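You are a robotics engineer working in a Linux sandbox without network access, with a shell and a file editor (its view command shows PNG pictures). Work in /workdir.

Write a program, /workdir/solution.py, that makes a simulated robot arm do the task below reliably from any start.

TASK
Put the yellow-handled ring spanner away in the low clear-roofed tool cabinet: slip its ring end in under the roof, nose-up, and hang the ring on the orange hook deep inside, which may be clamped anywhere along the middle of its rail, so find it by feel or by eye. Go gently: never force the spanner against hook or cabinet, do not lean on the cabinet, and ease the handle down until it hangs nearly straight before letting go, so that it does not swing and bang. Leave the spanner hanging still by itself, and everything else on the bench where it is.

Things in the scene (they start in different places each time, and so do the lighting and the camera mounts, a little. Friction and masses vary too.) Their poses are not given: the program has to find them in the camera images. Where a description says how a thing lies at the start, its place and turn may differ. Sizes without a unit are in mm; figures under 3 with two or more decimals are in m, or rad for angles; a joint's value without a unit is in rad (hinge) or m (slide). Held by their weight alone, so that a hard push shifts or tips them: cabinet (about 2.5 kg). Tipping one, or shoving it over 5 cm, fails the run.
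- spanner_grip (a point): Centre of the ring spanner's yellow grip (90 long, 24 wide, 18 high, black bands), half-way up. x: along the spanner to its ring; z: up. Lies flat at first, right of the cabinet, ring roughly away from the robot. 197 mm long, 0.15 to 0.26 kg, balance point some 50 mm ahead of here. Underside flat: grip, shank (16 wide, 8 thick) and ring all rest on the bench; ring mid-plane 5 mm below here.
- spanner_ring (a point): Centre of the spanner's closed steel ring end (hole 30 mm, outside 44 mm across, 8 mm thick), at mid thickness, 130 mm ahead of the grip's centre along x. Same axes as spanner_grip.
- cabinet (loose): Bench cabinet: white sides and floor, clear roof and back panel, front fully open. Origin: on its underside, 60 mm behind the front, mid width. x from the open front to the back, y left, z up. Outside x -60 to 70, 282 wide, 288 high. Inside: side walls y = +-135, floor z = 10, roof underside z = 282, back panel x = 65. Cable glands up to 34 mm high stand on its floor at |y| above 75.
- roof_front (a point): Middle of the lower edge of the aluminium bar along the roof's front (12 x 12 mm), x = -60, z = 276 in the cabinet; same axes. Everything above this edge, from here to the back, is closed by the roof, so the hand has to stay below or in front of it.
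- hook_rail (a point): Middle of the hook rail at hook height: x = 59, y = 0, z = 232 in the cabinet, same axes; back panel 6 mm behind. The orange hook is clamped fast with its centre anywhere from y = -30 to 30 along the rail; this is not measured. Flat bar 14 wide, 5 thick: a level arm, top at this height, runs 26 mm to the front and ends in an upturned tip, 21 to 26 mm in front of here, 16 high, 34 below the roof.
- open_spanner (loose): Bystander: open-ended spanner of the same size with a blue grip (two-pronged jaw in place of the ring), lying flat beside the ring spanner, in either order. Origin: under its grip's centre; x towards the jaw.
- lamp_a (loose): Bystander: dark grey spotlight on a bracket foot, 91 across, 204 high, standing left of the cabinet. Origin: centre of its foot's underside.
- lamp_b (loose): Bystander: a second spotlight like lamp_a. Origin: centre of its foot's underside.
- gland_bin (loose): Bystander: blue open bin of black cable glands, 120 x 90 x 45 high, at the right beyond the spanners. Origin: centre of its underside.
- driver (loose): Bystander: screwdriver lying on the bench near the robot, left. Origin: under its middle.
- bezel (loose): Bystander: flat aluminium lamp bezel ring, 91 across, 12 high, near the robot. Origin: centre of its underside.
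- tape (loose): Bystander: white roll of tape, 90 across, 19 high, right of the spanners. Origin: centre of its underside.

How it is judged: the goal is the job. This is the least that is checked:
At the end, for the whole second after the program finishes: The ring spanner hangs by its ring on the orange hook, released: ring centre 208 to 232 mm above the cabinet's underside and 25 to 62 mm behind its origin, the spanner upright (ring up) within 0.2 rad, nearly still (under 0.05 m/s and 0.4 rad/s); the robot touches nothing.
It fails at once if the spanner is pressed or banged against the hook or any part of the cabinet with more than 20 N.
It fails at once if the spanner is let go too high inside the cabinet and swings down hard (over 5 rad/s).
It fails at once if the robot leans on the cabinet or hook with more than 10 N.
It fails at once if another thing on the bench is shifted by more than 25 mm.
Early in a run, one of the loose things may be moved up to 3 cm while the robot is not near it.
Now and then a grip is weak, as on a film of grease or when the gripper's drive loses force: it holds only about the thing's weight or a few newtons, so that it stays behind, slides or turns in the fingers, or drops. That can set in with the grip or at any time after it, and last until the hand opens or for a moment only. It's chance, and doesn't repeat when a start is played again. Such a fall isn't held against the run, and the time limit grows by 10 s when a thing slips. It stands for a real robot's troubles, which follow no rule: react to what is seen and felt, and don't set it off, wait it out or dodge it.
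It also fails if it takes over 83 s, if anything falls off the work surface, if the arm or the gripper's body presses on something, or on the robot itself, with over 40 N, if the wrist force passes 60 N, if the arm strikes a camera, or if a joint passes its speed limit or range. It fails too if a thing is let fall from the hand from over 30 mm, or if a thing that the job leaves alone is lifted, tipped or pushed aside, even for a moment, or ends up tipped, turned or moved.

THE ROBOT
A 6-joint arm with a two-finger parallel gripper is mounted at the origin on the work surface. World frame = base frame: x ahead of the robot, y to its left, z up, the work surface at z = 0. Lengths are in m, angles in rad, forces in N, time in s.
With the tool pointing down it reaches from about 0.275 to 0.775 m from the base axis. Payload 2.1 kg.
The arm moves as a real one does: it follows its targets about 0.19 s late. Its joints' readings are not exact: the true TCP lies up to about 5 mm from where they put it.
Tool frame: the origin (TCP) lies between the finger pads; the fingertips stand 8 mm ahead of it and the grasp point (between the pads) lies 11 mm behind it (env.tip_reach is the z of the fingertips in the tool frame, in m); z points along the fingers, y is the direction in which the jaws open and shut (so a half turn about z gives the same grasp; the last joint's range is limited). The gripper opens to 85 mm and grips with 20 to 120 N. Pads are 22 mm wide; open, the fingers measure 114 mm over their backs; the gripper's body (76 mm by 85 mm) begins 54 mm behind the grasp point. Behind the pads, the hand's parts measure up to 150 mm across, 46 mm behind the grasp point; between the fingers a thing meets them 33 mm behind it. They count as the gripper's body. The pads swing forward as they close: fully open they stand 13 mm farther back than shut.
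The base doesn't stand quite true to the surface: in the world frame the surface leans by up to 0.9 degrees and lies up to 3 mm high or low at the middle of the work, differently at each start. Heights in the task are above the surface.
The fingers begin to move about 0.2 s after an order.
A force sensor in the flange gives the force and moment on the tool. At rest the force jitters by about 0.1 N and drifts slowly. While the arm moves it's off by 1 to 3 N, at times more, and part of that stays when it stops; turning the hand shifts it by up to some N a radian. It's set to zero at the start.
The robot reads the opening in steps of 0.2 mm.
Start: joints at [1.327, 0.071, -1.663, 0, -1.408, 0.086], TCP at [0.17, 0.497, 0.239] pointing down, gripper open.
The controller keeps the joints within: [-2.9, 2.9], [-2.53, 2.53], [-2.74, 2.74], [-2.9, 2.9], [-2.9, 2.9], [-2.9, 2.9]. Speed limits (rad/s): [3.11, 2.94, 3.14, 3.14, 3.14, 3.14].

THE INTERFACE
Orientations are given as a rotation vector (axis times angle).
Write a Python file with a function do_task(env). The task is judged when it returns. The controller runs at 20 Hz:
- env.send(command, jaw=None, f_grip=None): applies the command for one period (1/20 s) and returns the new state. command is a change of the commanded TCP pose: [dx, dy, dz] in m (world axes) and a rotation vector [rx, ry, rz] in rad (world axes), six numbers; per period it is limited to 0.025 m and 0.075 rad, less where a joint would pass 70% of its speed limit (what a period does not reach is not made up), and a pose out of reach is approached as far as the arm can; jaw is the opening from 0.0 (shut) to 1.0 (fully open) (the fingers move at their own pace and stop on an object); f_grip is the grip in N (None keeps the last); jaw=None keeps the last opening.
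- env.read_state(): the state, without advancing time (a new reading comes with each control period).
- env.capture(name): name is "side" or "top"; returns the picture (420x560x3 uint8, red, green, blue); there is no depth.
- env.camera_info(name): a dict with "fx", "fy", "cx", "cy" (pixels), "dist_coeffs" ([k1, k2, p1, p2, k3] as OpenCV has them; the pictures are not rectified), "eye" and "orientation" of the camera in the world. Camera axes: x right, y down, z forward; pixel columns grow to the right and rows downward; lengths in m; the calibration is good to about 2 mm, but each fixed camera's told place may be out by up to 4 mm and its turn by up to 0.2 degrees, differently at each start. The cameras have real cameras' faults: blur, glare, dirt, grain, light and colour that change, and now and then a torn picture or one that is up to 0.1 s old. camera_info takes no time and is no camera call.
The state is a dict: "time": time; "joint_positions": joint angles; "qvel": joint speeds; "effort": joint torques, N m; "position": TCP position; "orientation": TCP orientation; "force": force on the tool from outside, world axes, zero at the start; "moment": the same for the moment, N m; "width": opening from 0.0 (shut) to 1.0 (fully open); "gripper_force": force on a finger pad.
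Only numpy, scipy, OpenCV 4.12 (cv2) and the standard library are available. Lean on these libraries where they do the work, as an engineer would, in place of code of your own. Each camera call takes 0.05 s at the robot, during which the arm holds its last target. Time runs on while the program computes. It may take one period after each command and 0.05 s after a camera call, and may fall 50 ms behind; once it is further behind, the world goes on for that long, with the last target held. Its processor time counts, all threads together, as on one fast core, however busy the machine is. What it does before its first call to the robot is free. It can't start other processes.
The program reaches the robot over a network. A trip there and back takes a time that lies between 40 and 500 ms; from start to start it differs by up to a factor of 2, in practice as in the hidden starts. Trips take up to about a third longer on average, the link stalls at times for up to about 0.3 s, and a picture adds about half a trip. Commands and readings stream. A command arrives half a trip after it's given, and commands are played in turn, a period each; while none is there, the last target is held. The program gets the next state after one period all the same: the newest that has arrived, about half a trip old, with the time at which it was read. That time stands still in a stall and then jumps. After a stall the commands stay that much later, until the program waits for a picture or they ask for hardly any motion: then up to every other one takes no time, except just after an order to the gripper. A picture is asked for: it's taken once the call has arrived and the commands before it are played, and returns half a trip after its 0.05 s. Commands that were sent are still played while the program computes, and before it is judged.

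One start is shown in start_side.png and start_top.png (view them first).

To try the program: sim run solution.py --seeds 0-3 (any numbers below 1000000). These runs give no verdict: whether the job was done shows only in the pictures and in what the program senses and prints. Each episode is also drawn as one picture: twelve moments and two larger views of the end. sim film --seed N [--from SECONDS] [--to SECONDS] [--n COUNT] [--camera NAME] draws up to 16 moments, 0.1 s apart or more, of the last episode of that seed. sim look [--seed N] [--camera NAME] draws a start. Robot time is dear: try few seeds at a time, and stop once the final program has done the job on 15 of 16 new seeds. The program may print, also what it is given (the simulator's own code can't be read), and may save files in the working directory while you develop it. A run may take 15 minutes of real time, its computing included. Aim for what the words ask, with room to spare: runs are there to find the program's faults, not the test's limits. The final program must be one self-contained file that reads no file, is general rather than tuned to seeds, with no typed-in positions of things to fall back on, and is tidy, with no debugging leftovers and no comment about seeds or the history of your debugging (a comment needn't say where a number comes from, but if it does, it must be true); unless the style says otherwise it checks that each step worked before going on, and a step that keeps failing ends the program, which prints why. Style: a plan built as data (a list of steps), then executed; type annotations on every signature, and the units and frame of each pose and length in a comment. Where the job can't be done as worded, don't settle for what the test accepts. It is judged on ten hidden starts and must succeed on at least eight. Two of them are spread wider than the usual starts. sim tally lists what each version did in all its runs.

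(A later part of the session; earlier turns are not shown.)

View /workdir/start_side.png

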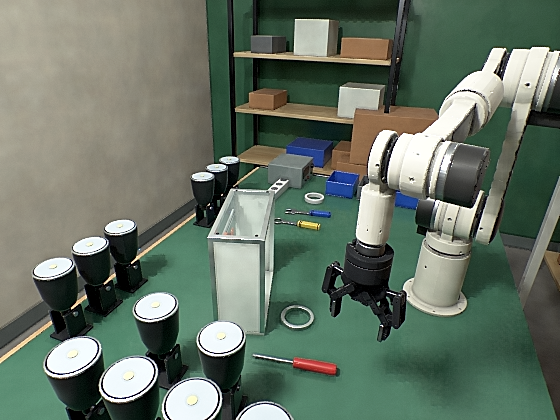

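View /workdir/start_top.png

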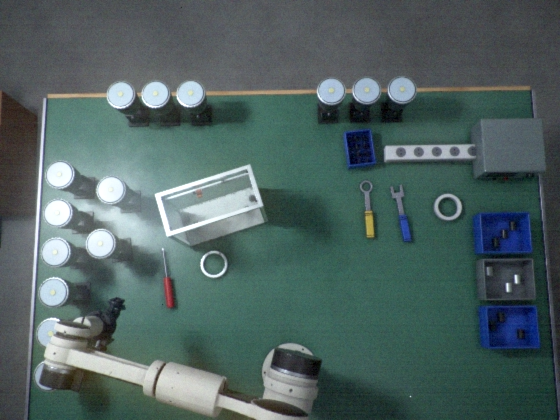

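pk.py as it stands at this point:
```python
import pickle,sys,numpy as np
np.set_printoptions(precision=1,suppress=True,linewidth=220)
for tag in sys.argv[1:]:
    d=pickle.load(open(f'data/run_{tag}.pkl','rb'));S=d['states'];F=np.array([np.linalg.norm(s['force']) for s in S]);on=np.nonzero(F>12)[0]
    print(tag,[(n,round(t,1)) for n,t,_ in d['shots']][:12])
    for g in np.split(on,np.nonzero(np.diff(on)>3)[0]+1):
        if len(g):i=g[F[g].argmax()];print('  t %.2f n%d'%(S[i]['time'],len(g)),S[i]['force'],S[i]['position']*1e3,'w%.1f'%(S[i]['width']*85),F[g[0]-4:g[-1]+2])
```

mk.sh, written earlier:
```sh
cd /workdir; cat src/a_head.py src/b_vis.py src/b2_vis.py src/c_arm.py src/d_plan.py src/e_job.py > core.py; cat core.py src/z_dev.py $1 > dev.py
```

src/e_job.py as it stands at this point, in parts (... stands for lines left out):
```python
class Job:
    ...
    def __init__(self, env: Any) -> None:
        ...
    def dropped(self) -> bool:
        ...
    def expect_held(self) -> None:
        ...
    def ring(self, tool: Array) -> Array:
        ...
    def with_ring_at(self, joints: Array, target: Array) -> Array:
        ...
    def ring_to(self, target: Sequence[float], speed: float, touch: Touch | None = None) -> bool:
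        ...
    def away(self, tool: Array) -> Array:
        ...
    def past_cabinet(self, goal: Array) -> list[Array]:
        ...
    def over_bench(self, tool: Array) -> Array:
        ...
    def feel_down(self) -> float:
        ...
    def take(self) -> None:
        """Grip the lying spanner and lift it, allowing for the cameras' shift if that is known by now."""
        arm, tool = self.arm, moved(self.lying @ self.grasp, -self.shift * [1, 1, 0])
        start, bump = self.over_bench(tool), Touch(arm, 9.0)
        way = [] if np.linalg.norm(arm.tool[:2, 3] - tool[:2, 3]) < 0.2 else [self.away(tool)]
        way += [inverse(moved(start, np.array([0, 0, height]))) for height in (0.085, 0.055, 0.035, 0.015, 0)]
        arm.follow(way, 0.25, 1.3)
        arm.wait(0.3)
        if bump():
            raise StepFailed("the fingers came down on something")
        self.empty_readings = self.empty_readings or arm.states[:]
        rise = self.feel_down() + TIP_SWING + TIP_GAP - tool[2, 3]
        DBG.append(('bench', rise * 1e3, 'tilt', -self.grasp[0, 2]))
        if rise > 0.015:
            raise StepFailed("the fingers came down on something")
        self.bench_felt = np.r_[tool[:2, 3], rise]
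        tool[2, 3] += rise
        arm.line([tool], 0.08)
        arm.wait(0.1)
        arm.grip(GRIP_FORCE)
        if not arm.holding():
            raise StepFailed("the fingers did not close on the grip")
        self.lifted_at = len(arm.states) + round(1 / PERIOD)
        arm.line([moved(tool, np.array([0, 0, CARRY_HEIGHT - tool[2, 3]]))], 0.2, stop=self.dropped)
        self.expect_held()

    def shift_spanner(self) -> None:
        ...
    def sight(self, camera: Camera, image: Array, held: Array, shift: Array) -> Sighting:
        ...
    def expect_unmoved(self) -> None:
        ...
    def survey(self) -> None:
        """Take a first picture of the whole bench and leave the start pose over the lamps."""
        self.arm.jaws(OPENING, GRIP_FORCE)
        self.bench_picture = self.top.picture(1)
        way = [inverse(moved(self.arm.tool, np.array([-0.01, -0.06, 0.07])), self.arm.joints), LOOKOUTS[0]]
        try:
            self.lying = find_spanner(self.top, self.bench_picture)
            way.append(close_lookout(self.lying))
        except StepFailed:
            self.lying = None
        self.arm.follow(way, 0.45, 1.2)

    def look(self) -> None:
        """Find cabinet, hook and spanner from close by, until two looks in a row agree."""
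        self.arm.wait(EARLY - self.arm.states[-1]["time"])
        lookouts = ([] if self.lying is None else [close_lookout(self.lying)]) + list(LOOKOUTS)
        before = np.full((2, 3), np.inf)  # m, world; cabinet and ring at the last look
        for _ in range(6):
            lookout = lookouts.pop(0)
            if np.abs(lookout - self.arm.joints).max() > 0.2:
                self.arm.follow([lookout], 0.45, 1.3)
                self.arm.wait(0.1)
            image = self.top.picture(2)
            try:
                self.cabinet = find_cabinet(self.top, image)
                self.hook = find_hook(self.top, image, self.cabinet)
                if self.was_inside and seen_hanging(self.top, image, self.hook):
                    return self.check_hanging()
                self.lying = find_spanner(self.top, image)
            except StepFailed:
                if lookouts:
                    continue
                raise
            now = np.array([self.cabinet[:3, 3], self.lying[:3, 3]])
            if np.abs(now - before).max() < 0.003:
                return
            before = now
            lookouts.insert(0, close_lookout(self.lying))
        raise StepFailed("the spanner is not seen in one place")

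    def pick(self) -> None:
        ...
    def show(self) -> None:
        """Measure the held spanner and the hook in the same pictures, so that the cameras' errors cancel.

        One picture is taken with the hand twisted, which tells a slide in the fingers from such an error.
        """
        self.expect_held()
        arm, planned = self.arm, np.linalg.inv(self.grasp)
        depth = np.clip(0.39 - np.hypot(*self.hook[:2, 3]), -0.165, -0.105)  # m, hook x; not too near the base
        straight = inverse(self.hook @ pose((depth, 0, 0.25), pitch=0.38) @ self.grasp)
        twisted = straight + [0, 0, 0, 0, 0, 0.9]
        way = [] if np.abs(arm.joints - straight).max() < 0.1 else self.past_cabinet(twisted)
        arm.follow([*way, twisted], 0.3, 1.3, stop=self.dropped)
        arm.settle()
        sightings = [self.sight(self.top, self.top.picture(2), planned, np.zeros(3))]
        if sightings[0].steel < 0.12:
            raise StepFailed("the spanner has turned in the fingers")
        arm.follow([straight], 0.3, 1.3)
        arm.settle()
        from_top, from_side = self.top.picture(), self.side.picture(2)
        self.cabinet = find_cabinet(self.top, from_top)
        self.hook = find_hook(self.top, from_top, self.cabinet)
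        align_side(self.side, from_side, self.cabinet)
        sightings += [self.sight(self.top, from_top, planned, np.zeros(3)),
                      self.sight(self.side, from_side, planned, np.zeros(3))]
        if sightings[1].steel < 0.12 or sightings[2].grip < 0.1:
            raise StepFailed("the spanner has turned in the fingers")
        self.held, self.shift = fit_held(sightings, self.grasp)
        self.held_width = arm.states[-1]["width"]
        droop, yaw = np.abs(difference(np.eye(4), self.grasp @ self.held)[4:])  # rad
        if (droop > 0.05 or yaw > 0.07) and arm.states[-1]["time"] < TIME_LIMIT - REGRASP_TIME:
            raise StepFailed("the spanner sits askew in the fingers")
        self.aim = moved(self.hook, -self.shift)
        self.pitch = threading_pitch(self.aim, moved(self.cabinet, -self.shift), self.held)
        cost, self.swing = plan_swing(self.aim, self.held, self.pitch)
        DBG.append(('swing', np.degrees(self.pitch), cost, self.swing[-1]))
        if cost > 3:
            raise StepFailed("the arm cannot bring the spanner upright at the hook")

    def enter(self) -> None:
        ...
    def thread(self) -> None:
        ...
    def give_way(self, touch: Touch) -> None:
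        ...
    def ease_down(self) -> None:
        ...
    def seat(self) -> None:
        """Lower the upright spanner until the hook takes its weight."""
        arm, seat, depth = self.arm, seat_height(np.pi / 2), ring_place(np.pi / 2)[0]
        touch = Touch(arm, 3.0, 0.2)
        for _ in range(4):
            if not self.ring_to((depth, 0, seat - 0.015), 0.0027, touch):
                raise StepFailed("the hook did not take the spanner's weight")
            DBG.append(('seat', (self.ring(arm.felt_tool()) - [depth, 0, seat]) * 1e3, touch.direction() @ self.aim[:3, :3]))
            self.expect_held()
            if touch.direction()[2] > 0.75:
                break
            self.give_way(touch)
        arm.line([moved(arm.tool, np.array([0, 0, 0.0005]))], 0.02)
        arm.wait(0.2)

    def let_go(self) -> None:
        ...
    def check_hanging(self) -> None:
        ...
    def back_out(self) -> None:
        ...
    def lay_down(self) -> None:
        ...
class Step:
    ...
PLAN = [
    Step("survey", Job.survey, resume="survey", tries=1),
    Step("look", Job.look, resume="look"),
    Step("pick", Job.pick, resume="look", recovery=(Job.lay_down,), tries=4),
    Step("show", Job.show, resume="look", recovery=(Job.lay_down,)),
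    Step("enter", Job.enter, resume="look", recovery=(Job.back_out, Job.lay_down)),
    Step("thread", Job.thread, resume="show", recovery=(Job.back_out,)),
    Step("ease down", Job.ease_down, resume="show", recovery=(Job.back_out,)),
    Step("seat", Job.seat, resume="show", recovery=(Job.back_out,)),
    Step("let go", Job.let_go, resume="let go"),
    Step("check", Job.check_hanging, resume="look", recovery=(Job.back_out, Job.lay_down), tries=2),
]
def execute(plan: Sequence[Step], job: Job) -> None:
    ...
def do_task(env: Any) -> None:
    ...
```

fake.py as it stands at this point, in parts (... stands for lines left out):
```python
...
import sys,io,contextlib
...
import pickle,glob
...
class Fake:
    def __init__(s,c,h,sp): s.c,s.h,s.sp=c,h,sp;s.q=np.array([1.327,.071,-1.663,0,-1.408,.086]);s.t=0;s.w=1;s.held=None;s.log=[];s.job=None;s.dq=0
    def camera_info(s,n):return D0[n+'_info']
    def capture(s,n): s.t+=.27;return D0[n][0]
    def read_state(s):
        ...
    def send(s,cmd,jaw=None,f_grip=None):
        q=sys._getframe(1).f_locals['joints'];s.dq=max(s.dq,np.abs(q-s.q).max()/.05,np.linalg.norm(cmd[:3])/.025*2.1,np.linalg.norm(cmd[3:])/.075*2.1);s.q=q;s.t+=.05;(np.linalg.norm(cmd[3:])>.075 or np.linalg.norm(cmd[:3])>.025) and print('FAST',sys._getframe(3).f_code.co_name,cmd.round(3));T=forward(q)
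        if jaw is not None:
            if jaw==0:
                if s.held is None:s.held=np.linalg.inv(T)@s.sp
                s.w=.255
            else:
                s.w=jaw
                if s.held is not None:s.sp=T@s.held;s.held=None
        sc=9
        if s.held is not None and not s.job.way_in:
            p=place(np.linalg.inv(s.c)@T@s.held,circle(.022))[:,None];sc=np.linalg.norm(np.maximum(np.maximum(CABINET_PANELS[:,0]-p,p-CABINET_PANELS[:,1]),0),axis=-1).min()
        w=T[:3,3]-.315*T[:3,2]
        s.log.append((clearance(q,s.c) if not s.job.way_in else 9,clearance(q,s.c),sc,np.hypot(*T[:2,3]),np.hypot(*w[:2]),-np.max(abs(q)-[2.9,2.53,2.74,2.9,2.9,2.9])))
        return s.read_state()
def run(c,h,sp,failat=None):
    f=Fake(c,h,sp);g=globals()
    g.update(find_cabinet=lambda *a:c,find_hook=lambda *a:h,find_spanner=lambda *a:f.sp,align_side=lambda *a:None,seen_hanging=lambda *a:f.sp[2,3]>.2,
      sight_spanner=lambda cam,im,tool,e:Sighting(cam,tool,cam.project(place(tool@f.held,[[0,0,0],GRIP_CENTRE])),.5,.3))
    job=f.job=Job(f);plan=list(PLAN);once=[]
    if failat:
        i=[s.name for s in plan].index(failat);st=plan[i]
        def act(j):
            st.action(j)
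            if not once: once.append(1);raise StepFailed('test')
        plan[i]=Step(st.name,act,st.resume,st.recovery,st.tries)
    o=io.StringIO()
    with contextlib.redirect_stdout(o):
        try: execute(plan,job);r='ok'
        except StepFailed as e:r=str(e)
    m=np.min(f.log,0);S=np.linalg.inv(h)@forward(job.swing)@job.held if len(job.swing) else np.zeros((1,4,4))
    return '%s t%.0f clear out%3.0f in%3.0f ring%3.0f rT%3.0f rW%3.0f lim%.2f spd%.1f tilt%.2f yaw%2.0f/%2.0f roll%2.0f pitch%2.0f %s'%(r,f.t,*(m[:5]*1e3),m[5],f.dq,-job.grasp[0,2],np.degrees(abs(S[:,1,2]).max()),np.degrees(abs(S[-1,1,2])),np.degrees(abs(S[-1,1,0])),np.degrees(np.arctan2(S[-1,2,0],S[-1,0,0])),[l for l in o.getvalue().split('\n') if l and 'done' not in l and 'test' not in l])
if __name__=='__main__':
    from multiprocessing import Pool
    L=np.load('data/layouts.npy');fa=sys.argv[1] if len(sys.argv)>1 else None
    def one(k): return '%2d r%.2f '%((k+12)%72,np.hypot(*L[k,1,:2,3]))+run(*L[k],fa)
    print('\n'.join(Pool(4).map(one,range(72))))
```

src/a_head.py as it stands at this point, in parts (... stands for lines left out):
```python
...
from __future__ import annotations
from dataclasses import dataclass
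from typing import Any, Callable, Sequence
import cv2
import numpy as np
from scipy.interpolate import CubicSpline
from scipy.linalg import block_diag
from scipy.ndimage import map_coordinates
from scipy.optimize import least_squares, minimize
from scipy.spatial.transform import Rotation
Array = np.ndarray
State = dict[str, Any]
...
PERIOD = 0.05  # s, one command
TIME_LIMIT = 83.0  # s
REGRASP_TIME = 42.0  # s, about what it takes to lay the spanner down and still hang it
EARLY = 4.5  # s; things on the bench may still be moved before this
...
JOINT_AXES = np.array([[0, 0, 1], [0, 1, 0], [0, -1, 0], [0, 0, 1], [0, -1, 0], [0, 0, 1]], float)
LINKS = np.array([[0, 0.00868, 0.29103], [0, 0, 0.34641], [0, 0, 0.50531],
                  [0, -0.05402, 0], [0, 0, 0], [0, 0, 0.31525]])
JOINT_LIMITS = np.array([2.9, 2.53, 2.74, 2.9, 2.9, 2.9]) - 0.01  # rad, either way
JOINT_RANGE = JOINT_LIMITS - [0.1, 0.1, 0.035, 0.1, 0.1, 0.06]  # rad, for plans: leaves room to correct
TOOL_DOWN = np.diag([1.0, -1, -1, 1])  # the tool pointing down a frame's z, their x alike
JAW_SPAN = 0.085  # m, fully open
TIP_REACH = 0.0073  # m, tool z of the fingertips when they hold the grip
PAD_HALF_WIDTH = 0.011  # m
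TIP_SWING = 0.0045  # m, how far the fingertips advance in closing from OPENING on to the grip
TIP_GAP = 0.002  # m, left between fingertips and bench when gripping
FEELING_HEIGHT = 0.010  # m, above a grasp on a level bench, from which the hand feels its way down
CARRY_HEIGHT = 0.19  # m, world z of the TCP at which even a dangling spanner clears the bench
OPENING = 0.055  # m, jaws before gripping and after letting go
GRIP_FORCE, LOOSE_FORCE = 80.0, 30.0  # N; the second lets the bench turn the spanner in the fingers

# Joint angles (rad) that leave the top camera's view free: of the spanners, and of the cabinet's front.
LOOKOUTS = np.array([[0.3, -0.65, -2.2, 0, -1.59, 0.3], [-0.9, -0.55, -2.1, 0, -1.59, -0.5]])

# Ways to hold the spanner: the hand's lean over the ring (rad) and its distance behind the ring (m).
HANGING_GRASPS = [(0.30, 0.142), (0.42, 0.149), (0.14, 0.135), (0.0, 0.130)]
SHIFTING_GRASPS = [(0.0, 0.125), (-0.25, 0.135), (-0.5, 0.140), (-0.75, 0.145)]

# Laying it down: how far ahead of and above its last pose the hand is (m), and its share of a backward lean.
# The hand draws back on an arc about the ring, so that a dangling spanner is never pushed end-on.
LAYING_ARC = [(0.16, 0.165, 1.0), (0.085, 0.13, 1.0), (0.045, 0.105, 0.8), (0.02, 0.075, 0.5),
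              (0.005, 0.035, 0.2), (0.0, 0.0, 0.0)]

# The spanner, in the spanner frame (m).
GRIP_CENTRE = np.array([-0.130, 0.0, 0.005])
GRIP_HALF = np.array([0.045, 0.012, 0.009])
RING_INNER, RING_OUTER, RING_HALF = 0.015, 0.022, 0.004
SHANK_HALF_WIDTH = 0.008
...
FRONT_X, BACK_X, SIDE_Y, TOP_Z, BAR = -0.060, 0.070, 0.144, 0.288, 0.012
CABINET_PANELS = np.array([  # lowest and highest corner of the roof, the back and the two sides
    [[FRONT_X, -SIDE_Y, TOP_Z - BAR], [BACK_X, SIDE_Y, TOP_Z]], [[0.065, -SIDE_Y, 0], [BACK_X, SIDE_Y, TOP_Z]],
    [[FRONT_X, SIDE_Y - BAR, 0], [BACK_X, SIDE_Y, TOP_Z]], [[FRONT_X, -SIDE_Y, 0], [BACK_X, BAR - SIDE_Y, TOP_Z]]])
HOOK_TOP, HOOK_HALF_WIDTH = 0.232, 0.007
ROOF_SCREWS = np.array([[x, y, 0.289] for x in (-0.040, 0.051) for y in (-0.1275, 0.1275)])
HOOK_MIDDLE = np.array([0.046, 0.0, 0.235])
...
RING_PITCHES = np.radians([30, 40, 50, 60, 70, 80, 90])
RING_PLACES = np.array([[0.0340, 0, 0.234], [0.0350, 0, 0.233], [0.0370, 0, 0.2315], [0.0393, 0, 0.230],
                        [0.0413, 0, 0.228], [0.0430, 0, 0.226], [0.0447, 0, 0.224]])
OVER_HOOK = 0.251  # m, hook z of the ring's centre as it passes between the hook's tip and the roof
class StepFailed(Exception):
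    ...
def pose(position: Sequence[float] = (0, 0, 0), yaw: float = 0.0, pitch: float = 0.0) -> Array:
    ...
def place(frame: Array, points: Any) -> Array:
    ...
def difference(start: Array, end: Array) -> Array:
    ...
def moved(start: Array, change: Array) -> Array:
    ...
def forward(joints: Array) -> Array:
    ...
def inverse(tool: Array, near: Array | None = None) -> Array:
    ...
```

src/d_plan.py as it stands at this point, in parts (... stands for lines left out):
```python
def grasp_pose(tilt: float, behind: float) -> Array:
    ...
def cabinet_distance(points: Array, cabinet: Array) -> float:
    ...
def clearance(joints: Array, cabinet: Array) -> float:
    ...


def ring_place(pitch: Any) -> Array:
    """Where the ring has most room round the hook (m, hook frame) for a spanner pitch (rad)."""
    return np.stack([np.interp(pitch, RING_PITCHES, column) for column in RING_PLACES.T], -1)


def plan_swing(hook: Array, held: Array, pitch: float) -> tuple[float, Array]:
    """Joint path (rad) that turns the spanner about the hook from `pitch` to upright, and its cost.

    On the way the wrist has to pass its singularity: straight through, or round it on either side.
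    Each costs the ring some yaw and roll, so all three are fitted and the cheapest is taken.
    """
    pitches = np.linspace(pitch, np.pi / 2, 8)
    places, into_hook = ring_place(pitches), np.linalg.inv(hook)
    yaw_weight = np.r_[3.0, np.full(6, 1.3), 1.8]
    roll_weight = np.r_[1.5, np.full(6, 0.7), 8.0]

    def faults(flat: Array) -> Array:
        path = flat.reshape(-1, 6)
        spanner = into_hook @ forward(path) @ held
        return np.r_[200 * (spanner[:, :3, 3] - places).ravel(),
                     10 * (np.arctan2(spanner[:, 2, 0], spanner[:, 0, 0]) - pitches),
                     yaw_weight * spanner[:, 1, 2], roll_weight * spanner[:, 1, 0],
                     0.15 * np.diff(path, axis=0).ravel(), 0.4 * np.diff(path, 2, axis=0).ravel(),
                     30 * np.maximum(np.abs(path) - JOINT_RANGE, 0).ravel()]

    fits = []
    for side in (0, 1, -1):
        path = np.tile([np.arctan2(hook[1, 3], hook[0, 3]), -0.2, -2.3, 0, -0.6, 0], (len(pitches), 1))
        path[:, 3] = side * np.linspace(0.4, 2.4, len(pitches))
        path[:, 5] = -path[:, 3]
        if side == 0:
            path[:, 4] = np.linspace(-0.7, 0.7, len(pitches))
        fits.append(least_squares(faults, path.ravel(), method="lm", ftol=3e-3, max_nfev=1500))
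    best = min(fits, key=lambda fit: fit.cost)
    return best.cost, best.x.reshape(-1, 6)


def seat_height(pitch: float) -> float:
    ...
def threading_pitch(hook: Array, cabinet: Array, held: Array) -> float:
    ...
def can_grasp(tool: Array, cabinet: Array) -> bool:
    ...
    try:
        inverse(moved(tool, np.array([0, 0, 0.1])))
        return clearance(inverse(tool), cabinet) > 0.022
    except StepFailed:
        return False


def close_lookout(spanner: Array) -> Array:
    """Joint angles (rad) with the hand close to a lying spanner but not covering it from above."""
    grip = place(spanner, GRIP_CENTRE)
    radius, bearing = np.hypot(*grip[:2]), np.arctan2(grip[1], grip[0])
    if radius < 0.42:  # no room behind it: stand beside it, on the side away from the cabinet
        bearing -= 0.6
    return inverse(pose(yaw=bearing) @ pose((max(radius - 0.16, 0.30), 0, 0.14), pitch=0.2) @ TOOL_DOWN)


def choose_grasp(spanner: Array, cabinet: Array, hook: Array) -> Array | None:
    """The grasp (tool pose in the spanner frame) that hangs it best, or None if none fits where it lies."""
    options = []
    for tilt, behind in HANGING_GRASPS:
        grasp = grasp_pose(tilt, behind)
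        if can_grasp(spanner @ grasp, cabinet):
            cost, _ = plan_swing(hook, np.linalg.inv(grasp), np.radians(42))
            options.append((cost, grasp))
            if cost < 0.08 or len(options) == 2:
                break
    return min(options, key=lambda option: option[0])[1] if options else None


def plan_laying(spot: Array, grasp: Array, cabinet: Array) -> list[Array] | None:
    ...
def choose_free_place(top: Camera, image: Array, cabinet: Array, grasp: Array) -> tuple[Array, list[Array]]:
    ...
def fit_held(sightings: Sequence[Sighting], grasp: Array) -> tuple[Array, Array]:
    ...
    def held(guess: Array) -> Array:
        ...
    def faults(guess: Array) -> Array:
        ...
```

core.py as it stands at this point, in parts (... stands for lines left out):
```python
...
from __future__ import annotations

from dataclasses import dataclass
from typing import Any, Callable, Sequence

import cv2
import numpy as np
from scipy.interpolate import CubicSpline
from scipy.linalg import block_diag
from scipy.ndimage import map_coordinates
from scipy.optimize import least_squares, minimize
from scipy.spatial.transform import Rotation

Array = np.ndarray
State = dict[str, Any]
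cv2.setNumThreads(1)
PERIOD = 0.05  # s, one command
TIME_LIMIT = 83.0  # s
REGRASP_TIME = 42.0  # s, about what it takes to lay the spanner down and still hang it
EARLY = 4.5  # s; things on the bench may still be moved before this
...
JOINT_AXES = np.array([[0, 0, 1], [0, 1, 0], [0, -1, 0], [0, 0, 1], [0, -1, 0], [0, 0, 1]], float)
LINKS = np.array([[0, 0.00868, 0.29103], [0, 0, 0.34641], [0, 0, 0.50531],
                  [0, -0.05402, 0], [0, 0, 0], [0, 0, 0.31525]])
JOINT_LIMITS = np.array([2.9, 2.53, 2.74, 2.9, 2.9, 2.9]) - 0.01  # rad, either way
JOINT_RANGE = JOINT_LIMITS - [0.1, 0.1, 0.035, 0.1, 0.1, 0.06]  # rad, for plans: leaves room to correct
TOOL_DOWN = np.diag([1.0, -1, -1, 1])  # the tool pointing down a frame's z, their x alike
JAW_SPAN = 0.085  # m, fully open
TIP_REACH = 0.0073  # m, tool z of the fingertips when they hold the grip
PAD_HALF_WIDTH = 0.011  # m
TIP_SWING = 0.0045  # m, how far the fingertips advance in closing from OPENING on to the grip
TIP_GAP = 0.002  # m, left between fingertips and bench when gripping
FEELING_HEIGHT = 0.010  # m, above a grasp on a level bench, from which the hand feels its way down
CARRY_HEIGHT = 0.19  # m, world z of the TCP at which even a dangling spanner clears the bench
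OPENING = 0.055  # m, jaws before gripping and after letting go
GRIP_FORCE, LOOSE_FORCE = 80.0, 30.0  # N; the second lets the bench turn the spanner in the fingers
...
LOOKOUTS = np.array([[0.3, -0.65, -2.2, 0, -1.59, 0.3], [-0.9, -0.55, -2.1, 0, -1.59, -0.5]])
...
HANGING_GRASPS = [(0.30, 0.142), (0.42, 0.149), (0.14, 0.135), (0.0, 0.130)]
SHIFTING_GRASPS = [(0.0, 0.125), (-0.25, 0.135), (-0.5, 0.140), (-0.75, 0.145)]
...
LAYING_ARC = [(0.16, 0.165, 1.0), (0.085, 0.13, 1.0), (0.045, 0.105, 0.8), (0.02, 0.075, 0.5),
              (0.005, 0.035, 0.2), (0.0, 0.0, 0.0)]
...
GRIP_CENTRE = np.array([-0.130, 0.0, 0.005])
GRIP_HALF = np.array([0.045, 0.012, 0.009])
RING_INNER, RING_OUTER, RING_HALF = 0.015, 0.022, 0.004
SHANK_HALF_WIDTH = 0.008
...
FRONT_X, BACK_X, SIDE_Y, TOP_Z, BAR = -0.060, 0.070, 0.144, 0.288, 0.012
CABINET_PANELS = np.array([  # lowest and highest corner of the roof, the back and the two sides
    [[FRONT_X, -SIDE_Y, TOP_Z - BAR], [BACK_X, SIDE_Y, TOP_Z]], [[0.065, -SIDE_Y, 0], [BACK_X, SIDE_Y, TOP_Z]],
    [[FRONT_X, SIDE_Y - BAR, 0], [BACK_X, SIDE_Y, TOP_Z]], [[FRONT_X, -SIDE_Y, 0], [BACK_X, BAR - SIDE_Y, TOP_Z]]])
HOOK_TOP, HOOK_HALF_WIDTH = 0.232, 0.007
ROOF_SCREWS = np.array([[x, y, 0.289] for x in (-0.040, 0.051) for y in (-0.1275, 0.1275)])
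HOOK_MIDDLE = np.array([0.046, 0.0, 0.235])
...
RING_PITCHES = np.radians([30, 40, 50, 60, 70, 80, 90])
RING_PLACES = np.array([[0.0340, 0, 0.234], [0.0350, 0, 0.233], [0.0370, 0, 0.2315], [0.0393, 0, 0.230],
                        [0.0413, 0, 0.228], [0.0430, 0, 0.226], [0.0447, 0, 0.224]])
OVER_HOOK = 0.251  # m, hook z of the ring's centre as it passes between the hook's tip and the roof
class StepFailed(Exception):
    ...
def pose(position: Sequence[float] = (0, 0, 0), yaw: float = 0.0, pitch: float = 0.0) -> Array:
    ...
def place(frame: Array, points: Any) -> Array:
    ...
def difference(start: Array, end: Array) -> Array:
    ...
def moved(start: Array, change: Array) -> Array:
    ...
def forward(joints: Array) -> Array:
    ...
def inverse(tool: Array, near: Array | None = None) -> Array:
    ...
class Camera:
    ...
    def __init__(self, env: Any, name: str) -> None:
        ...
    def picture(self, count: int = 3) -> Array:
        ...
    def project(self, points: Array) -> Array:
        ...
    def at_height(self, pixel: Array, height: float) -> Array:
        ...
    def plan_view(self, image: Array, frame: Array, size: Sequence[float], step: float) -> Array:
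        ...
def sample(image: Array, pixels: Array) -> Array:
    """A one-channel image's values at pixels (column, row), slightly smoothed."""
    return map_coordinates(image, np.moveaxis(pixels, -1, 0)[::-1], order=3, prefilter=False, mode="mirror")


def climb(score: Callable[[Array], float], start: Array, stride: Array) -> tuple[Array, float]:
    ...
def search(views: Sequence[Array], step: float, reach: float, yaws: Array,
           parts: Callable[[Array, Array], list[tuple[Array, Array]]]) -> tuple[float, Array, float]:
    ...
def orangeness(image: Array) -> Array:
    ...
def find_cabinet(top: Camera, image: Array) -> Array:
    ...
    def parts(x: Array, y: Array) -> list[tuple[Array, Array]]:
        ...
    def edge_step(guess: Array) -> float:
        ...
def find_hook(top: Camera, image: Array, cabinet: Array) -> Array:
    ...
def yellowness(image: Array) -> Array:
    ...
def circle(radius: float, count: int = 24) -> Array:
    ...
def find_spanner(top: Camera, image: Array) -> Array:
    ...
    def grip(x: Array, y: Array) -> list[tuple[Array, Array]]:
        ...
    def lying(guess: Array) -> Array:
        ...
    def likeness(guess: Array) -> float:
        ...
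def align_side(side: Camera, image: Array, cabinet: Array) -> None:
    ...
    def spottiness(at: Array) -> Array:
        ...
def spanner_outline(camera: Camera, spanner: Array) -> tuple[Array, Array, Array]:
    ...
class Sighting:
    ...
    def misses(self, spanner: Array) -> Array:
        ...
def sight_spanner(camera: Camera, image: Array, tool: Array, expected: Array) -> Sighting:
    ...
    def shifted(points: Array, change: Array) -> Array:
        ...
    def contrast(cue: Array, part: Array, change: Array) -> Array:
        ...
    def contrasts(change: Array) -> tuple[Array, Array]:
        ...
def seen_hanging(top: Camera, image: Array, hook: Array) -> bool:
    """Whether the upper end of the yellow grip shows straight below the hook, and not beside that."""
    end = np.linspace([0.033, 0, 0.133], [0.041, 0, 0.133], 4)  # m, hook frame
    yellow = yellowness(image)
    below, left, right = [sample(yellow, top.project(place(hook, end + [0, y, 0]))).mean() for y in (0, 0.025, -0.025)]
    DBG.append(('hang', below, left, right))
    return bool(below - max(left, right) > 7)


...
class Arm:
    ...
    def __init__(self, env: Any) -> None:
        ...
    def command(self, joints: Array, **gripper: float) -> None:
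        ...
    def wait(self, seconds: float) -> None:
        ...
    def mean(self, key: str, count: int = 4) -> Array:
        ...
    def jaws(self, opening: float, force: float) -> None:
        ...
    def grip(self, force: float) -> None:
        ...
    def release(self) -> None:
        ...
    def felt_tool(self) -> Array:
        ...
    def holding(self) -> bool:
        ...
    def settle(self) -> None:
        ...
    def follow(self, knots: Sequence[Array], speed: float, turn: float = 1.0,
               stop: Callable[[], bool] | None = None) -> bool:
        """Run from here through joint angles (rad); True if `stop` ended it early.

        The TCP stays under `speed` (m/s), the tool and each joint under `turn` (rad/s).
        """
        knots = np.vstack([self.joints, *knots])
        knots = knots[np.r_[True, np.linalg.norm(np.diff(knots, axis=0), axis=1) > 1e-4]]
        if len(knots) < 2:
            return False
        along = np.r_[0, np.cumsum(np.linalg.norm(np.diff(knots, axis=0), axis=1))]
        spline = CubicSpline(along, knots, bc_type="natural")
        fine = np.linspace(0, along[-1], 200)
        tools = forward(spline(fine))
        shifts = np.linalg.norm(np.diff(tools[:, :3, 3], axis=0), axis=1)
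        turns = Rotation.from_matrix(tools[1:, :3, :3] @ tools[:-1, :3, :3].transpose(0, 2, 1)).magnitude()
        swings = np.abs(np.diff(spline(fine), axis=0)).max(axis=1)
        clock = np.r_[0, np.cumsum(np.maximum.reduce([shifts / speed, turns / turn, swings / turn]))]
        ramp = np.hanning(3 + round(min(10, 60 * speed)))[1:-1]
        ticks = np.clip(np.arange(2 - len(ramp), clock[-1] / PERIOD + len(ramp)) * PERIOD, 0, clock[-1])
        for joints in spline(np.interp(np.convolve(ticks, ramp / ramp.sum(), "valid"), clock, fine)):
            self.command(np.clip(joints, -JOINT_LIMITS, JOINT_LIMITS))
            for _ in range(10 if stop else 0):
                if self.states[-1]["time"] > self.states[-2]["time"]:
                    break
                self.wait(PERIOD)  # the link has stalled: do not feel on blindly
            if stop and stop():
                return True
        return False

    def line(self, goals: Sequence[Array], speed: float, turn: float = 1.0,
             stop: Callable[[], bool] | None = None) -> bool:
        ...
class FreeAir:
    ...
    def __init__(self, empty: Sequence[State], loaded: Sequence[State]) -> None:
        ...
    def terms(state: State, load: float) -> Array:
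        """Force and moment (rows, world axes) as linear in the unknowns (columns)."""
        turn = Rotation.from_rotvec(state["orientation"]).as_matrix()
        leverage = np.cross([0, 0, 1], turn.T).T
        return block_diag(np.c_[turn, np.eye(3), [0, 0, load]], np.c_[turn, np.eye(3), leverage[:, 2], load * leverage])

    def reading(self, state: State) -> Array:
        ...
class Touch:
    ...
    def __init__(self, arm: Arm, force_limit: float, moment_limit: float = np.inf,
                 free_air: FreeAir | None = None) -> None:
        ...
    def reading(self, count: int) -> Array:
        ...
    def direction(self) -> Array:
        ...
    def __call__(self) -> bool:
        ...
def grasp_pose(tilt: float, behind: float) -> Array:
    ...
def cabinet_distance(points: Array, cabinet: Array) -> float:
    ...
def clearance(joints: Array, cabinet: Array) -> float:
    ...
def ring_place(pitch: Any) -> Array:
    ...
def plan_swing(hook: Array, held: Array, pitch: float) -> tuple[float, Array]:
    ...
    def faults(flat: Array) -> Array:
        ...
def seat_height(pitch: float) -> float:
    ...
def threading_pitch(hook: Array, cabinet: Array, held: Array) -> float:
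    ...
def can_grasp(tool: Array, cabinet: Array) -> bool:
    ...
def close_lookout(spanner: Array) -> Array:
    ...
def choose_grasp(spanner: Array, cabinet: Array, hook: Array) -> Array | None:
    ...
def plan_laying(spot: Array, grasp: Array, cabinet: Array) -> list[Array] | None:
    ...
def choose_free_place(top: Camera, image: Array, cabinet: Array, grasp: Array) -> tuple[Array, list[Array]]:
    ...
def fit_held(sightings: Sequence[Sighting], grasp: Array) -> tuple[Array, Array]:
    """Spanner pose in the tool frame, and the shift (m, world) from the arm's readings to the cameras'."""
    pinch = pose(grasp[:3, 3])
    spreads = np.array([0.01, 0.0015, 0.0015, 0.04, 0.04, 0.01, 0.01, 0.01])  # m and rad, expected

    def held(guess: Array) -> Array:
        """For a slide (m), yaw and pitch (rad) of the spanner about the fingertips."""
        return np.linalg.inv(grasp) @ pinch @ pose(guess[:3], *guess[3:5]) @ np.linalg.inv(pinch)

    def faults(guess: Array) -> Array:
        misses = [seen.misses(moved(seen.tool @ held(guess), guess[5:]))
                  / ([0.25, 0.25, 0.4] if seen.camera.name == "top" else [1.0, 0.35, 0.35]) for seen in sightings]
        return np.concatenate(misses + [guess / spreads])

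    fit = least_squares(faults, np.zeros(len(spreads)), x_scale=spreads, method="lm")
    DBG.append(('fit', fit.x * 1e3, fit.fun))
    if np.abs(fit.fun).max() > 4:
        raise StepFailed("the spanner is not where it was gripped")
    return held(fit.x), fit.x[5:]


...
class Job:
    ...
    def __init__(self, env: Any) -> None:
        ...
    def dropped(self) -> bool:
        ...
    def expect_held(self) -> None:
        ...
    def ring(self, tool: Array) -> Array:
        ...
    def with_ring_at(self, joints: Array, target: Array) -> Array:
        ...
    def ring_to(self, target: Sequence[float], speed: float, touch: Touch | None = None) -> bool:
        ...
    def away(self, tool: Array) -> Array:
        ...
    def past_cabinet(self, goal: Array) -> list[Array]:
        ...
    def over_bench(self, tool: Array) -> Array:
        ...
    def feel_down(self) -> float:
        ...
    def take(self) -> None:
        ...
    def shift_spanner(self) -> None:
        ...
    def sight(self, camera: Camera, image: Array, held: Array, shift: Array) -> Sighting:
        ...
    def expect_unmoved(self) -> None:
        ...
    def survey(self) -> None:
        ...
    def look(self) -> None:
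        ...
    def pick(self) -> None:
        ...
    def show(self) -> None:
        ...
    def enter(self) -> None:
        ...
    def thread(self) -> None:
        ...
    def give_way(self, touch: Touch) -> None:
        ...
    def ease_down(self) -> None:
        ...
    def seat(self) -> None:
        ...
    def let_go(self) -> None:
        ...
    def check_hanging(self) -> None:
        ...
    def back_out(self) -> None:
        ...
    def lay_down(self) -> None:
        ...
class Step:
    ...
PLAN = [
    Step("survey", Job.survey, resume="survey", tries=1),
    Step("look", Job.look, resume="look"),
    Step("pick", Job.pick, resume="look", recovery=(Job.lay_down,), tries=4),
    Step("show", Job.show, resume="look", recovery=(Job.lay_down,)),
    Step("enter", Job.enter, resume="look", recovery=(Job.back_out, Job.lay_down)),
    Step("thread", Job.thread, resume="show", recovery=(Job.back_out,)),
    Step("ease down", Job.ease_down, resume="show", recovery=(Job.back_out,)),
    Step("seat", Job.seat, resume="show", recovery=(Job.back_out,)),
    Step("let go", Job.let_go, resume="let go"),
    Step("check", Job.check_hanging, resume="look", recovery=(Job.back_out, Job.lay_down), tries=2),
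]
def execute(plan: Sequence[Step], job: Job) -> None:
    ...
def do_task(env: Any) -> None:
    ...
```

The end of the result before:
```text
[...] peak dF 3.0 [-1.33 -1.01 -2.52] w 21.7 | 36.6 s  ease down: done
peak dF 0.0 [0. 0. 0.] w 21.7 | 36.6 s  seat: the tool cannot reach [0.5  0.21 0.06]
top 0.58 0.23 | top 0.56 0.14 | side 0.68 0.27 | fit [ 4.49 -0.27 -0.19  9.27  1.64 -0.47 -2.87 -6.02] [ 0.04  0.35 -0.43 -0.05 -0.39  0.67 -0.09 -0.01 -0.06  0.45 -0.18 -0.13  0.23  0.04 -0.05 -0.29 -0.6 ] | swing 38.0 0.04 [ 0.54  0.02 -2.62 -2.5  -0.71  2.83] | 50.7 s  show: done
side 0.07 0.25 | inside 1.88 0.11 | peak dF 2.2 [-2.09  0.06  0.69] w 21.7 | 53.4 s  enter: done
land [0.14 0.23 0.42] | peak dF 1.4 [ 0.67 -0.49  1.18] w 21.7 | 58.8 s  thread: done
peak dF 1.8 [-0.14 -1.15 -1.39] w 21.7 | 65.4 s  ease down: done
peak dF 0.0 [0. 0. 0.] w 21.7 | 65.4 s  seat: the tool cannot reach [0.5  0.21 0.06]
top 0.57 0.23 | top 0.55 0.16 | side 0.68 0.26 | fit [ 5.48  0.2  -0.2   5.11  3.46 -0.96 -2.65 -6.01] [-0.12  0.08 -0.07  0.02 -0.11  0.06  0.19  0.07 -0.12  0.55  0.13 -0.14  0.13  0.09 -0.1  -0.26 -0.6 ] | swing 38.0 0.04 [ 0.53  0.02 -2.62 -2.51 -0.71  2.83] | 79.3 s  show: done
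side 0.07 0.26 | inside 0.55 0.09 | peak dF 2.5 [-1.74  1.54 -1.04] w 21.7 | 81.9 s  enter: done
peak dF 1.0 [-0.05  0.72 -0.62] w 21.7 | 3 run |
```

```bash
cd /workdir && python3 pk.py 22853 && python3 - <<'E'
s=open('src/e_job.py').read()
s=s.replace('''        """Lower the upright spanner until the hook takes its weight."""''','''        """Lower the upright spanner until the hook takes its weight; the wrist, near its limits, stays as it is."""''')
s=s.replace('''            if not self.ring_to((depth, 0, seat - 0.015), 0.0027, touch):''','''            if not arm.follow([self.with_ring_at(arm.joints, np.array([depth, 0, seat - 0.015]))], 0.0027, stop=touch):''')
s=s.replace('''        arm.line([moved(arm.tool, np.array([0, 0, 0.0005]))], 0.02)''','''        arm.follow([self.with_ring_at(arm.joints, self.ring(arm.tool) + [0, 0, 0.0005])], 0.02)''')
open('src/e_job.py','w').write(s)
s=open('fake.py').read()
s=s.replace("def run(c,h,sp,failat=None):\n","def run(c,h,sp,failat=None,err=np.eye(4)):\n").replace("find_spanner=lambda *a:f.sp,","find_spanner=lambda *a:f.sp@err,")
open('fake.py','w').write(s)
E
cat > fake2.py <<'E'
import sys
exec(open('/workdir/fake.py').read().split("if __name__")[0])
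from multiprocessing import Pool
L=np.load('data/layouts.npy');W=float(sys.argv[1]);fa=sys.argv[3] if len(sys.argv)>3 else None
cx=L[:,0,:2,3];cy=np.arctan2(L[:,0,1,0],L[:,0,0,0])
def one(k):
    r=np.random.default_rng(k);c,h,sp=L[k%72]
    P=np.c_[cx,cy];mid=(P.max(0)+P.min(0))/2;half=np.ptp(P,axis=0)/2
    p=mid+W*half*r.uniform(-1,1,3);c2=pose((*p[:2],0),p[2]);h2=c2@pose((0,r.uniform(-.03,.03),0))
    sp=moved(sp,np.r_[0,min(0,p[1]-c[1,3]),0])
    e=pose((-.142,0,0))@pose((r.uniform(-.008,.008),0,0),r.uniform(-.05,.05))@pose((.142,0,0))
    return '%3d x%.2f y%.2f yaw%3.0f r%.2f '%(k,*p[:2],np.degrees(p[2]),np.hypot(*h2[:2,3]))+run(c2,h2,sp,fa,e)
print(cx.min(0),cx.max(0),np.degrees([cy.min(),cy.max()]))
print('\n'.join(Pool(4).map(one,range(int(sys.argv[2])))))
E
sh mk.sh; time OMP_NUM_THREADS=1 python3 fake2.py 1.3 200 > f2.txt; head -1 f2.txt; grep -c ' ok ' f2.txt; grep -v ' ok .*\[\]' f2.txt | cut -c1-330
```

```text
22853 [('top', 0.0), ('top', 4.5), ('top', 4.5), ('top', 4.5), ('top', 4.5), ('top', 17.8), ('top', 17.8), ('top', 20.0), ('top', 20.0), ('top', 20.0), ('side', 20.0), ('side', 20.0)]
  t 12.29 n6 [-3.   3.7 18.5] [ 409.7 -308.    12.3] w55.0 [ 6.7  8.5  9.9 11.7 13.8 15.2 17.3 19.1 18.9 18.6 11.1]
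  t 27.45 n12 [-6.1 10.9 37.6] [ 230.1 -289.5   25.1] w21.2 [ 4.3  5.3  5.7  6.  21.1 35.2 36.4 37.1 38.  38.3 38.5 38.7 39.7 37.9 34.4 20.5  8.5]
  t 39.48 n11 [-2.5  5.2 28. ] [ 231.2 -292.2   12.2] w55.0 [ 5.   5.9  7.2 10.7 12.8 15.5 17.6 19.1 21.9 24.8 25.6 28.6 28.5 20.6 12.5  4.9]
[ 0.45633019 -0.00100126] [0.65810683 0.29085463] [ 0.21794165 21.37683837]
200
[ 0.45633019 -0.00100126] [0.65810683 0.29085463] [ 0.21794165 21.37683837]

real	2m6.882s
user	7m41.509s
sys	0m2.591s
```

```bash
cd /workdir && sed -i 's/GRIP_FORCE, LOOSE_FORCE = 80.0, 30.0/GRIP_FORCE, LOOSE_FORCE = 80.0, 20.0/; s/(0.005, 0.035, 0.2), (0.0, 0.0, 0.0)\]/(0.005, 0.035, 0.2), (0.0, 0.004, 0.0)]/' src/a_head.py; python3 - <<'E'
import re,numpy as np
R=[l for l in open('/workdir/f2.txt')][1:]
for key in ('t','out','in','ring','rT','rW','lim','spd','roll','pitch'):
    v=np.array([float(re.search(r' '+key+r' *(-?[\d.]+)',l).group(1)) for l in R]);print(key,np.sort(v)[:6],np.sort(v)[-6:])
for l in sorted(R,key=lambda l:float(re.search(r' out *(\d+)',l).group(1)))[:4]+sorted(R,key=lambda l:float(re.search(r' ring *(\d+)',l).group(1)))[:4]+sorted(R,key=lambda l:float(re.search(r' rW *(\d+)',l).group(1)))[:3]:print(l,end='')
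E
sh mk.sh; OMP_NUM_THREADS=1 python3 fake2.py 1.3 72 seat > f3.txt;  grep -c ' ok ' f3.txt; grep -v ' ok .*\[\]' f3.txt | cut -c1-330; sort -t t -k2 f3.txt | tail -3
```

```text
t [43. 43. 43. 43. 43. 44.] [48. 52. 60. 61. 61. 61.]
out [ 0.  0. 11. 21. 22. 23.] [179. 179. 184. 184. 184. 184.]
in [ 0.  0.  1. 11. 12. 12.] [21. 21. 22. 24. 26. 27.]
ring [23. 23. 24. 25. 25. 25.] [94. 94. 94. 94. 94. 94.]
rT [193. 201. 201. 203. 204. 205.] [300. 300. 300. 300. 300. 300.]
rW [154. 155. 155. 157. 160. 163.] [299. 299. 299. 299. 299. 299.]
lim [0.01 0.01 0.01 0.01 0.01 0.01] [0.43 0.44 0.47 0.48 0.48 0.49]
spd [1.9 1.9 1.9 1.9 1.9 1.9] [1.9 1.9 1.9 1.9 1.9 1.9]
roll [0. 0. 0. 0. 0. 0.] [0. 1. 1. 1. 1. 1.]
pitch [89. 90. 90. 90. 90. 90.] [90. 90. 90. 90. 90. 90.]
113 x0.44 y0.01 yaw  1 r0.44 ok t48 clear out  0 in  0 ring 30 rT201 rW177 lim0.01 spd1.9 tilt0.41 yaw17/ 9 roll 0 pitch90 []
142 x0.43 y-0.00 yaw 15 r0.43 ok t45 clear out  0 in  0 ring 35 rT193 rW182 lim0.01 spd1.9 tilt0.41 yaw10/ 6 roll 0 pitch90 []
136 x0.46 y-0.02 yaw  0 r0.46 ok t47 clear out 11 in 11 ring 36 rT212 rW181 lim0.01 spd1.9 tilt0.41 yaw 7/ 3 roll 0 pitch90 []
195 x0.44 y-0.01 yaw 19 r0.44 ok t45 clear out 21 in 13 ring 32 rT236 rW177 lim0.03 spd1.9 tilt0.30 yaw 1/ 0 roll 0 pitch90 []
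 25 x0.47 y-0.04 yaw  3 r0.47 ok t46 clear out 33 in 21 ring 23 rT240 rW157 lim0.01 spd1.9 tilt0.30 yaw 4/ 1 roll 0 pitch90 []
162 x0.44 y0.04 yaw 15 r0.44 ok t46 clear out 47 in 17 ring 23 rT204 rW170 lim0.01 spd1.9 tilt0.41 yaw 9/ 4 roll 0 pitch90 []
  3 x0.45 y0.05 yaw 19 r0.45 ok t46 clear out 52 in 20 ring 24 rT224 rW154 lim0.01 spd1.9 tilt0.30 yaw 6/ 0 roll 0 pitch90 []
 11 x0.46 y0.14 yaw 14 r0.48 ok t45 clear out 89 in 14 ring 25 rT217 rW181 lim0.01 spd1.9 tilt0.41 yaw 7/ 2 roll 0 pitch90 []
  3 x0.45 y0.05 yaw 19 r0.45 ok t46 clear out 52 in 20 ring 24 rT224 rW154 lim0.01 spd1.9 tilt0.30 yaw 6/ 0 roll 0 pitch90 []
111 x0.47 y0.02 yaw 11 r0.47 ok t46 clear out 28 in 13 ring 35 rT232 rW155 lim0.01 spd1.9 tilt0.30 yaw 5/ 0 roll 0 pitch90 []
156 x0.46 y-0.04 yaw -0 r0.47 ok t46 clear out 37 in 17 ring 27 rT233 rW155 lim0.01 spd1.9 tilt0.30 yaw 6/ 1 roll 0 pitch90 []
72
[ 0.45633019 -0.00100126] [0.65810683 0.29085463] [ 0.21794165 21.37683837]
 65 x0.44 y0.15 yaw  7 r0.46 ok t83 clear out 61 in 14 ring 37 rT208 rW187 lim0.01 spd1.9 tilt0.41 yaw18/ 2 roll 0 pitch90 []
 60 x0.51 y-0.03 yaw -1 r0.51 ok t91 clear out 30 in 14 ring 51 rT240 rW177 lim0.01 spd1.9 tilt0.30 yaw 5/ 0 roll 0 pitch90 []
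 43 x0.60 y-0.03 yaw -2 r0.60 ok t92 clear out 35 in 13 ring 64 rT296 rW237 lim0.16 spd1.9 tilt0.30 yaw 4/ 0 roll 0 pitch90 []
```

```bash
cd /workdir && cat > fake3.py <<'E'
import sys
src=open('/workdir/fake2.py').read().split("print(cx.min")[0];ks=sys.argv[1:];sys.argv=['',1.3,0]
exec(src)
old=Fake.send
def send(s,cmd,**k):
    joints=sys._getframe(1).f_locals['joints'];r=old(s,cmd,**k)
    if s.log[-1][1]<.012 and len(s.log)%4==0:print('  t%.1f'%s.t,[sys._getframe(i).f_code.co_name for i in (2,3,4)],round(s.log[-1][1]*1e3),s.q.round(2),place(np.linalg.inv(s.c),r['position']).round(3))
    return r
Fake.send=lambda s,cmd,**k:None
def send2(s,cmd,**k):
    joints=sys._getframe(1).f_locals['joints'];r=old(s,cmd,**k)
    if s.log[-1][1]<.012 and len(s.log)%4==0:print('  t%.1f'%s.t,[sys._getframe(i).f_code.co_name for i in (2,3,4)],round(s.log[-1][1]*1e3),s.q.round(2),place(np.linalg.inv(s.c),r['position']).round(3),file=sys.stderr)
    return r
Fake.send=send2
for k in ks:print(one(int(k)),file=sys.stderr)
E
OMP_NUM_THREADS=1 python3 fake3.py 113 142 136 $(grep -E 'in  1 ' f2.txt | cut -c1-3)
```

```text
  t2.3 ['follow', 'survey', 'execute'] 0 [-0.1  -0.49 -2.21 -0.01 -1.35  0.26] [-0.093 -0.093  0.208]
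  t2.5 ['follow', 'survey', 'execute'] 0 [-0.27 -0.34 -2.16 -0.02 -1.18  0.2 ] [-0.06  -0.171  0.179]
113 x0.44 y0.01 yaw  1 r0.44 ok t48 clear out  0 in  0 ring 30 rT201 rW177 lim0.01 spd1.9 tilt0.41 yaw17/ 9 roll 0 pitch90 []
  t6.1 ['follow', 'take', 'pick'] 1 [-0.36 -0.17 -1.98 -0.08 -1.31 -0.08] [-0.096 -0.2    0.206]
  t6.3 ['follow', 'take', 'pick'] 10 [-0.35  0.   -1.74 -0.13 -1.5  -0.25] [-0.079 -0.223  0.247]
142 x0.43 y-0.00 yaw 15 r0.43 ok t45 clear out  0 in  0 ring 35 rT193 rW182 lim0.01 spd1.9 tilt0.41 yaw10/ 6 roll 0 pitch90 []
136 x0.46 y-0.02 yaw  0 r0.46 ok t47 clear out 11 in 11 ring 36 rT212 rW181 lim0.01 spd1.9 tilt0.41 yaw 7/ 3 roll 0 pitch90 []
  t38.1 ['follow', 'ease_down', 'execute'] 6 [ 0.37 -0.65 -2.71  1.36 -0.17 -0.72] [0.011 0.084 0.132]
  t38.3 ['follow', 'ease_down', 'execute'] 1 [ 0.43 -0.63 -2.7   1.43 -0.07 -0.7 ] [0.011 0.088 0.126]
  t38.5 ['follow', 'ease_down', 'execute'] 2 [ 0.46 -0.61 -2.7   1.43 -0.01 -0.7 ] [0.011 0.084 0.119]
  t38.7 ['follow', 'ease_down', 'execute'] 4 [ 0.48 -0.59 -2.7   1.42  0.04 -0.71] [0.011 0.079 0.113]
  t38.9 ['follow', 'ease_down', 'execute'] 6 [ 0.5  -0.57 -2.7   1.4   0.08 -0.72] [0.011 0.073 0.108]
  t39.1 ['follow', 'ease_down', 'execute'] 10 [ 0.51 -0.55 -2.7   1.37  0.12 -0.73] [0.012 0.066 0.104]
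 85 x0.44 y0.13 yaw 10 r0.46 ok t52 clear out 37 in  1 ring 36 rT210 rW184 lim0.01 spd1.9 tilt0.41 yaw17/ 2 roll 0 pitch90 []
```

```bash
cd /workdir && python3 - <<'E'
s=open('src/d_plan.py').read()
a=s.index('def close_lookout');b=s.index('def choose_grasp')
s=s[:a]+'''def close_lookout(spanner: Array, cabinet: Array) -> Array:
    """Joint angles (rad) with the hand close to a lying spanner but not covering it from above."""
    grip = place(spanner, GRIP_CENTRE)
    radius, bearing = np.hypot(*grip[:2]), np.arctan2(grip[1], grip[0])
    if radius < 0.42:  # no room behind it: stand beside it, on the side away from the cabinet
        bearing -= 0.6
    for reach in np.linspace(max(radius - 0.16, 0.30), 0.30, 3):
        joints = inverse(pose(yaw=bearing) @ pose((reach, 0, 0.14), pitch=0.2) @ TOOL_DOWN)
        if clearance(joints, cabinet) > 0.05:
            return joints
    return LOOKOUTS[1]


'''+s[b:]
s=s.replace("def plan_swing(hook: Array, held","def plan_swing(hook: Array, cabinet: Array, held")
s=s.replace('''        fits.append(least_squares(faults, path.ravel(), method="lm", ftol=3e-3, max_nfev=1500))
    best = min(fits, key=lambda fit: fit.cost)
    return best.cost, best.x.reshape(-1, 6)''','''        fit = least_squares(faults, path.ravel(), method="lm", ftol=3e-3, max_nfev=1500)
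        path = fit.x.reshape(-1, 6)
        crowding = max(0.010 - min(clearance(joints, cabinet) for joints in path), 0)  # m
        fits.append((fit.cost + 200 * crowding, path))
    return min(fits, key=lambda fit: fit[0])''')
s=s.replace("plan_swing(hook, np.linalg.inv(grasp)","plan_swing(hook, cabinet, np.linalg.inv(grasp)")
open('src/d_plan.py','w').write(s)
s=open('src/e_job.py').read()
s=s.replace('''        self.pitch = threading_pitch(self.aim, moved(self.cabinet, -self.shift), self.held)
        cost, self.swing = plan_swing(self.aim, self.held, self.pitch)''','''        cabinet = moved(self.cabinet, -self.shift)
        self.pitch = threading_pitch(self.aim, cabinet, self.held)
        cost, self.swing = plan_swing(self.aim, cabinet, self.held, self.pitch)''')
s=s.replace('''            self.lying = find_spanner(self.top, self.bench_picture)
            way.append(close_lookout(self.lying))
''','''            self.cabinet = find_cabinet(self.top, self.bench_picture)
            self.lying = find_spanner(self.top, self.bench_picture)
            lookout = close_lookout(self.lying, self.cabinet)
            way += [np.r_[lookout[0], LOOKOUTS[0, 1:5], lookout[5]], lookout]
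''')
s=s.replace("close_lookout(self.lying)","close_lookout(self.lying, self.cabinet)")
s=s.replace('''        way = [] if np.linalg.norm(arm.tool[:2, 3] - tool[:2, 3]) < 0.2 else [self.away(tool)]
        way += [inverse(moved(start, np.array([0, 0, height]))) for height in (0.085, 0.055, 0.035, 0.015, 0)]
''','''        way = [inverse(moved(start, np.array([0, 0, height]))) for height in (0.085, 0.055, 0.035, 0.015, 0)]
        if min(clearance(joints, self.cabinet) for joints in np.linspace(arm.joints, way[0], 8)) < 0.04:
            behind, above = forward(self.away(tool)), forward(way[0])
            way = [inverse(moved(behind, share * difference(behind, above))) for share in (0, 0.35, 0.7)] + way
''')
open('src/e_job.py','w').write(s)
E
sh mk.sh; time OMP_NUM_THREADS=1 python3 fake2.py 1.3 200 > f2.txt; grep -c ' ok ' f2.txt; grep -v ' ok .*\[\]' f2.txt | cut -c1-330
cat > st.py <<'E'
import re,numpy as np,sys
R=[l for l in open(sys.argv[1])][1:]
for key in ('t','out','in','ring','rT','rW','lim','spd','roll','pitch'):
    v=np.array([float(re.search(r' '+key+r' *(-?[\d.]+)',l).group(1)) for l in R]);print(key,np.sort(v)[:6],np.median(v),np.sort(v)[-6:])
for l in sorted(R,key=lambda l:float(re.search(r' in *(\d+)',l).group(1)))[:4]:print(l,end='')
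E
python3 st.py f2.txt; python3 -c "
exec(open('/workdir/src/a_head.py').read());print(forward(LOOKOUTS)[:,:3,3])"
```

```text
200
[ 0.45633019 -0.00100126] [0.65810683 0.29085463] [ 0.21794165 21.37683837]
t [43. 43. 43. 43. 43. 44.] 45.0 [48. 48. 61. 62. 62. 62.]
out [22. 23. 27. 29. 30. 32.] 141.5 [179. 179. 184. 184. 184. 184.]
in [12. 12. 12. 12. 12. 12.] 14.0 [21. 21. 22. 24. 26. 27.]
ring [23. 23. 24. 25. 25. 25.] 83.0 [94. 94. 94. 94. 94. 94.]
rT [193. 201. 201. 203. 204. 205.] 276.0 [297. 297. 297. 298. 298. 298.]
rW [154. 155. 155. 157. 160. 163.] 263.5 [292. 292. 293. 294. 295. 295.]
lim [0.01 0.01 0.01 0.01 0.01 0.01] 0.1 [0.43 0.44 0.48 0.5  0.51 0.51]
spd [1.9 1.9 1.9 1.9 1.9 1.9] 1.9 [1.9 1.9 1.9 1.9 1.9 1.9]
roll [0. 0. 0. 0. 0. 0.] 0.0 [0. 1. 1. 1. 1. 1.]
pitch [89. 90. 90. 90. 90. 90.] 90.0 [90. 90. 90. 90. 90. 90.]
  0 x0.59 y0.06 yaw -2 r0.59 ok t45 clear out114 in 12 ring 92 rT279 rW257 lim0.20 spd1.9 tilt0.30 yaw 7/ 1 roll 0 pitch90 []
  9 x0.65 y0.06 yaw 14 r0.66 ok t44 clear out114 in 12 ring 90 rT280 rW286 lim0.31 spd1.9 tilt0.30 yaw 1/ 0 roll 0 pitch90 []
 14 x0.64 y0.09 yaw 16 r0.65 ok t44 clear out166 in 12 ring 89 rT276 rW282 lim0.29 spd1.9 tilt0.30 yaw 2/ 0 roll 0 pitch90 []
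 21 x0.63 y0.19 yaw 17 r0.66 ok t44 clear out 86 in 12 ring 89 rT294 rW270 lim0.24 spd1.9 tilt0.30 yaw 2/ 0 roll 0 pitch90 []
[[ 0.29623599  0.04417681  0.26205962]
 [ 0.16628263 -0.28248205  0.28161125]]

real	1m52.650s
user	6m56.043s
sys	0m3.194s
```

```bash
cd /workdir && cat > build.sh <<'E'
cd /workdir; sh mk.sh; grep -v 'DBG.append' core.py > solution.py
E
sh build.sh; wc -l solution.py; awk 'length>120{print FILENAME": "FNR": "length": "$0}' solution.py; python3 -m pyflakes solution.py 2>&1 | head; python3 - <<'E'
import ast,re
src=open('/workdir/solution.py').read();t=ast.parse(src)
for n in ast.walk(t):
    if isinstance(n,ast.FunctionDef):
        if n.returns is None or any(a.annotation is None and a.arg!='self' for a in n.args.args): print('annot',n.name)
        if not ast.get_docstring(n): print('nodoc',n.name,n.lineno)
names=set(re.findall(r'\b[A-Z][A-Z_]{2,}\b',src))|{n.name for n in ast.walk(t) if isinstance(n,ast.FunctionDef)}|{'block_diag','minimize','CubicSpline','map_coordinates'}
print([n for n in names if len(re.findall(r'\b'+n+r'\b',src))<2])
print(src.count('lambda'))
E
```

```text
1178 solution.py
nodoc __init__ 146
nodoc contrasts 413
nodoc __init__ 436
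nodoc wait 448
nodoc __init__ 568
nodoc __call__ 584
nodoc faults 632
nodoc faults 746
nodoc __init__ 762
nodoc dropped 785
nodoc expect_held 788
['WARP_INVERSE_MAP', 'INTER_LINEAR', 'do_task', 'at_height', '__call__', 'TM_CCORR', 'BORDER_REPLICATE']
9
```

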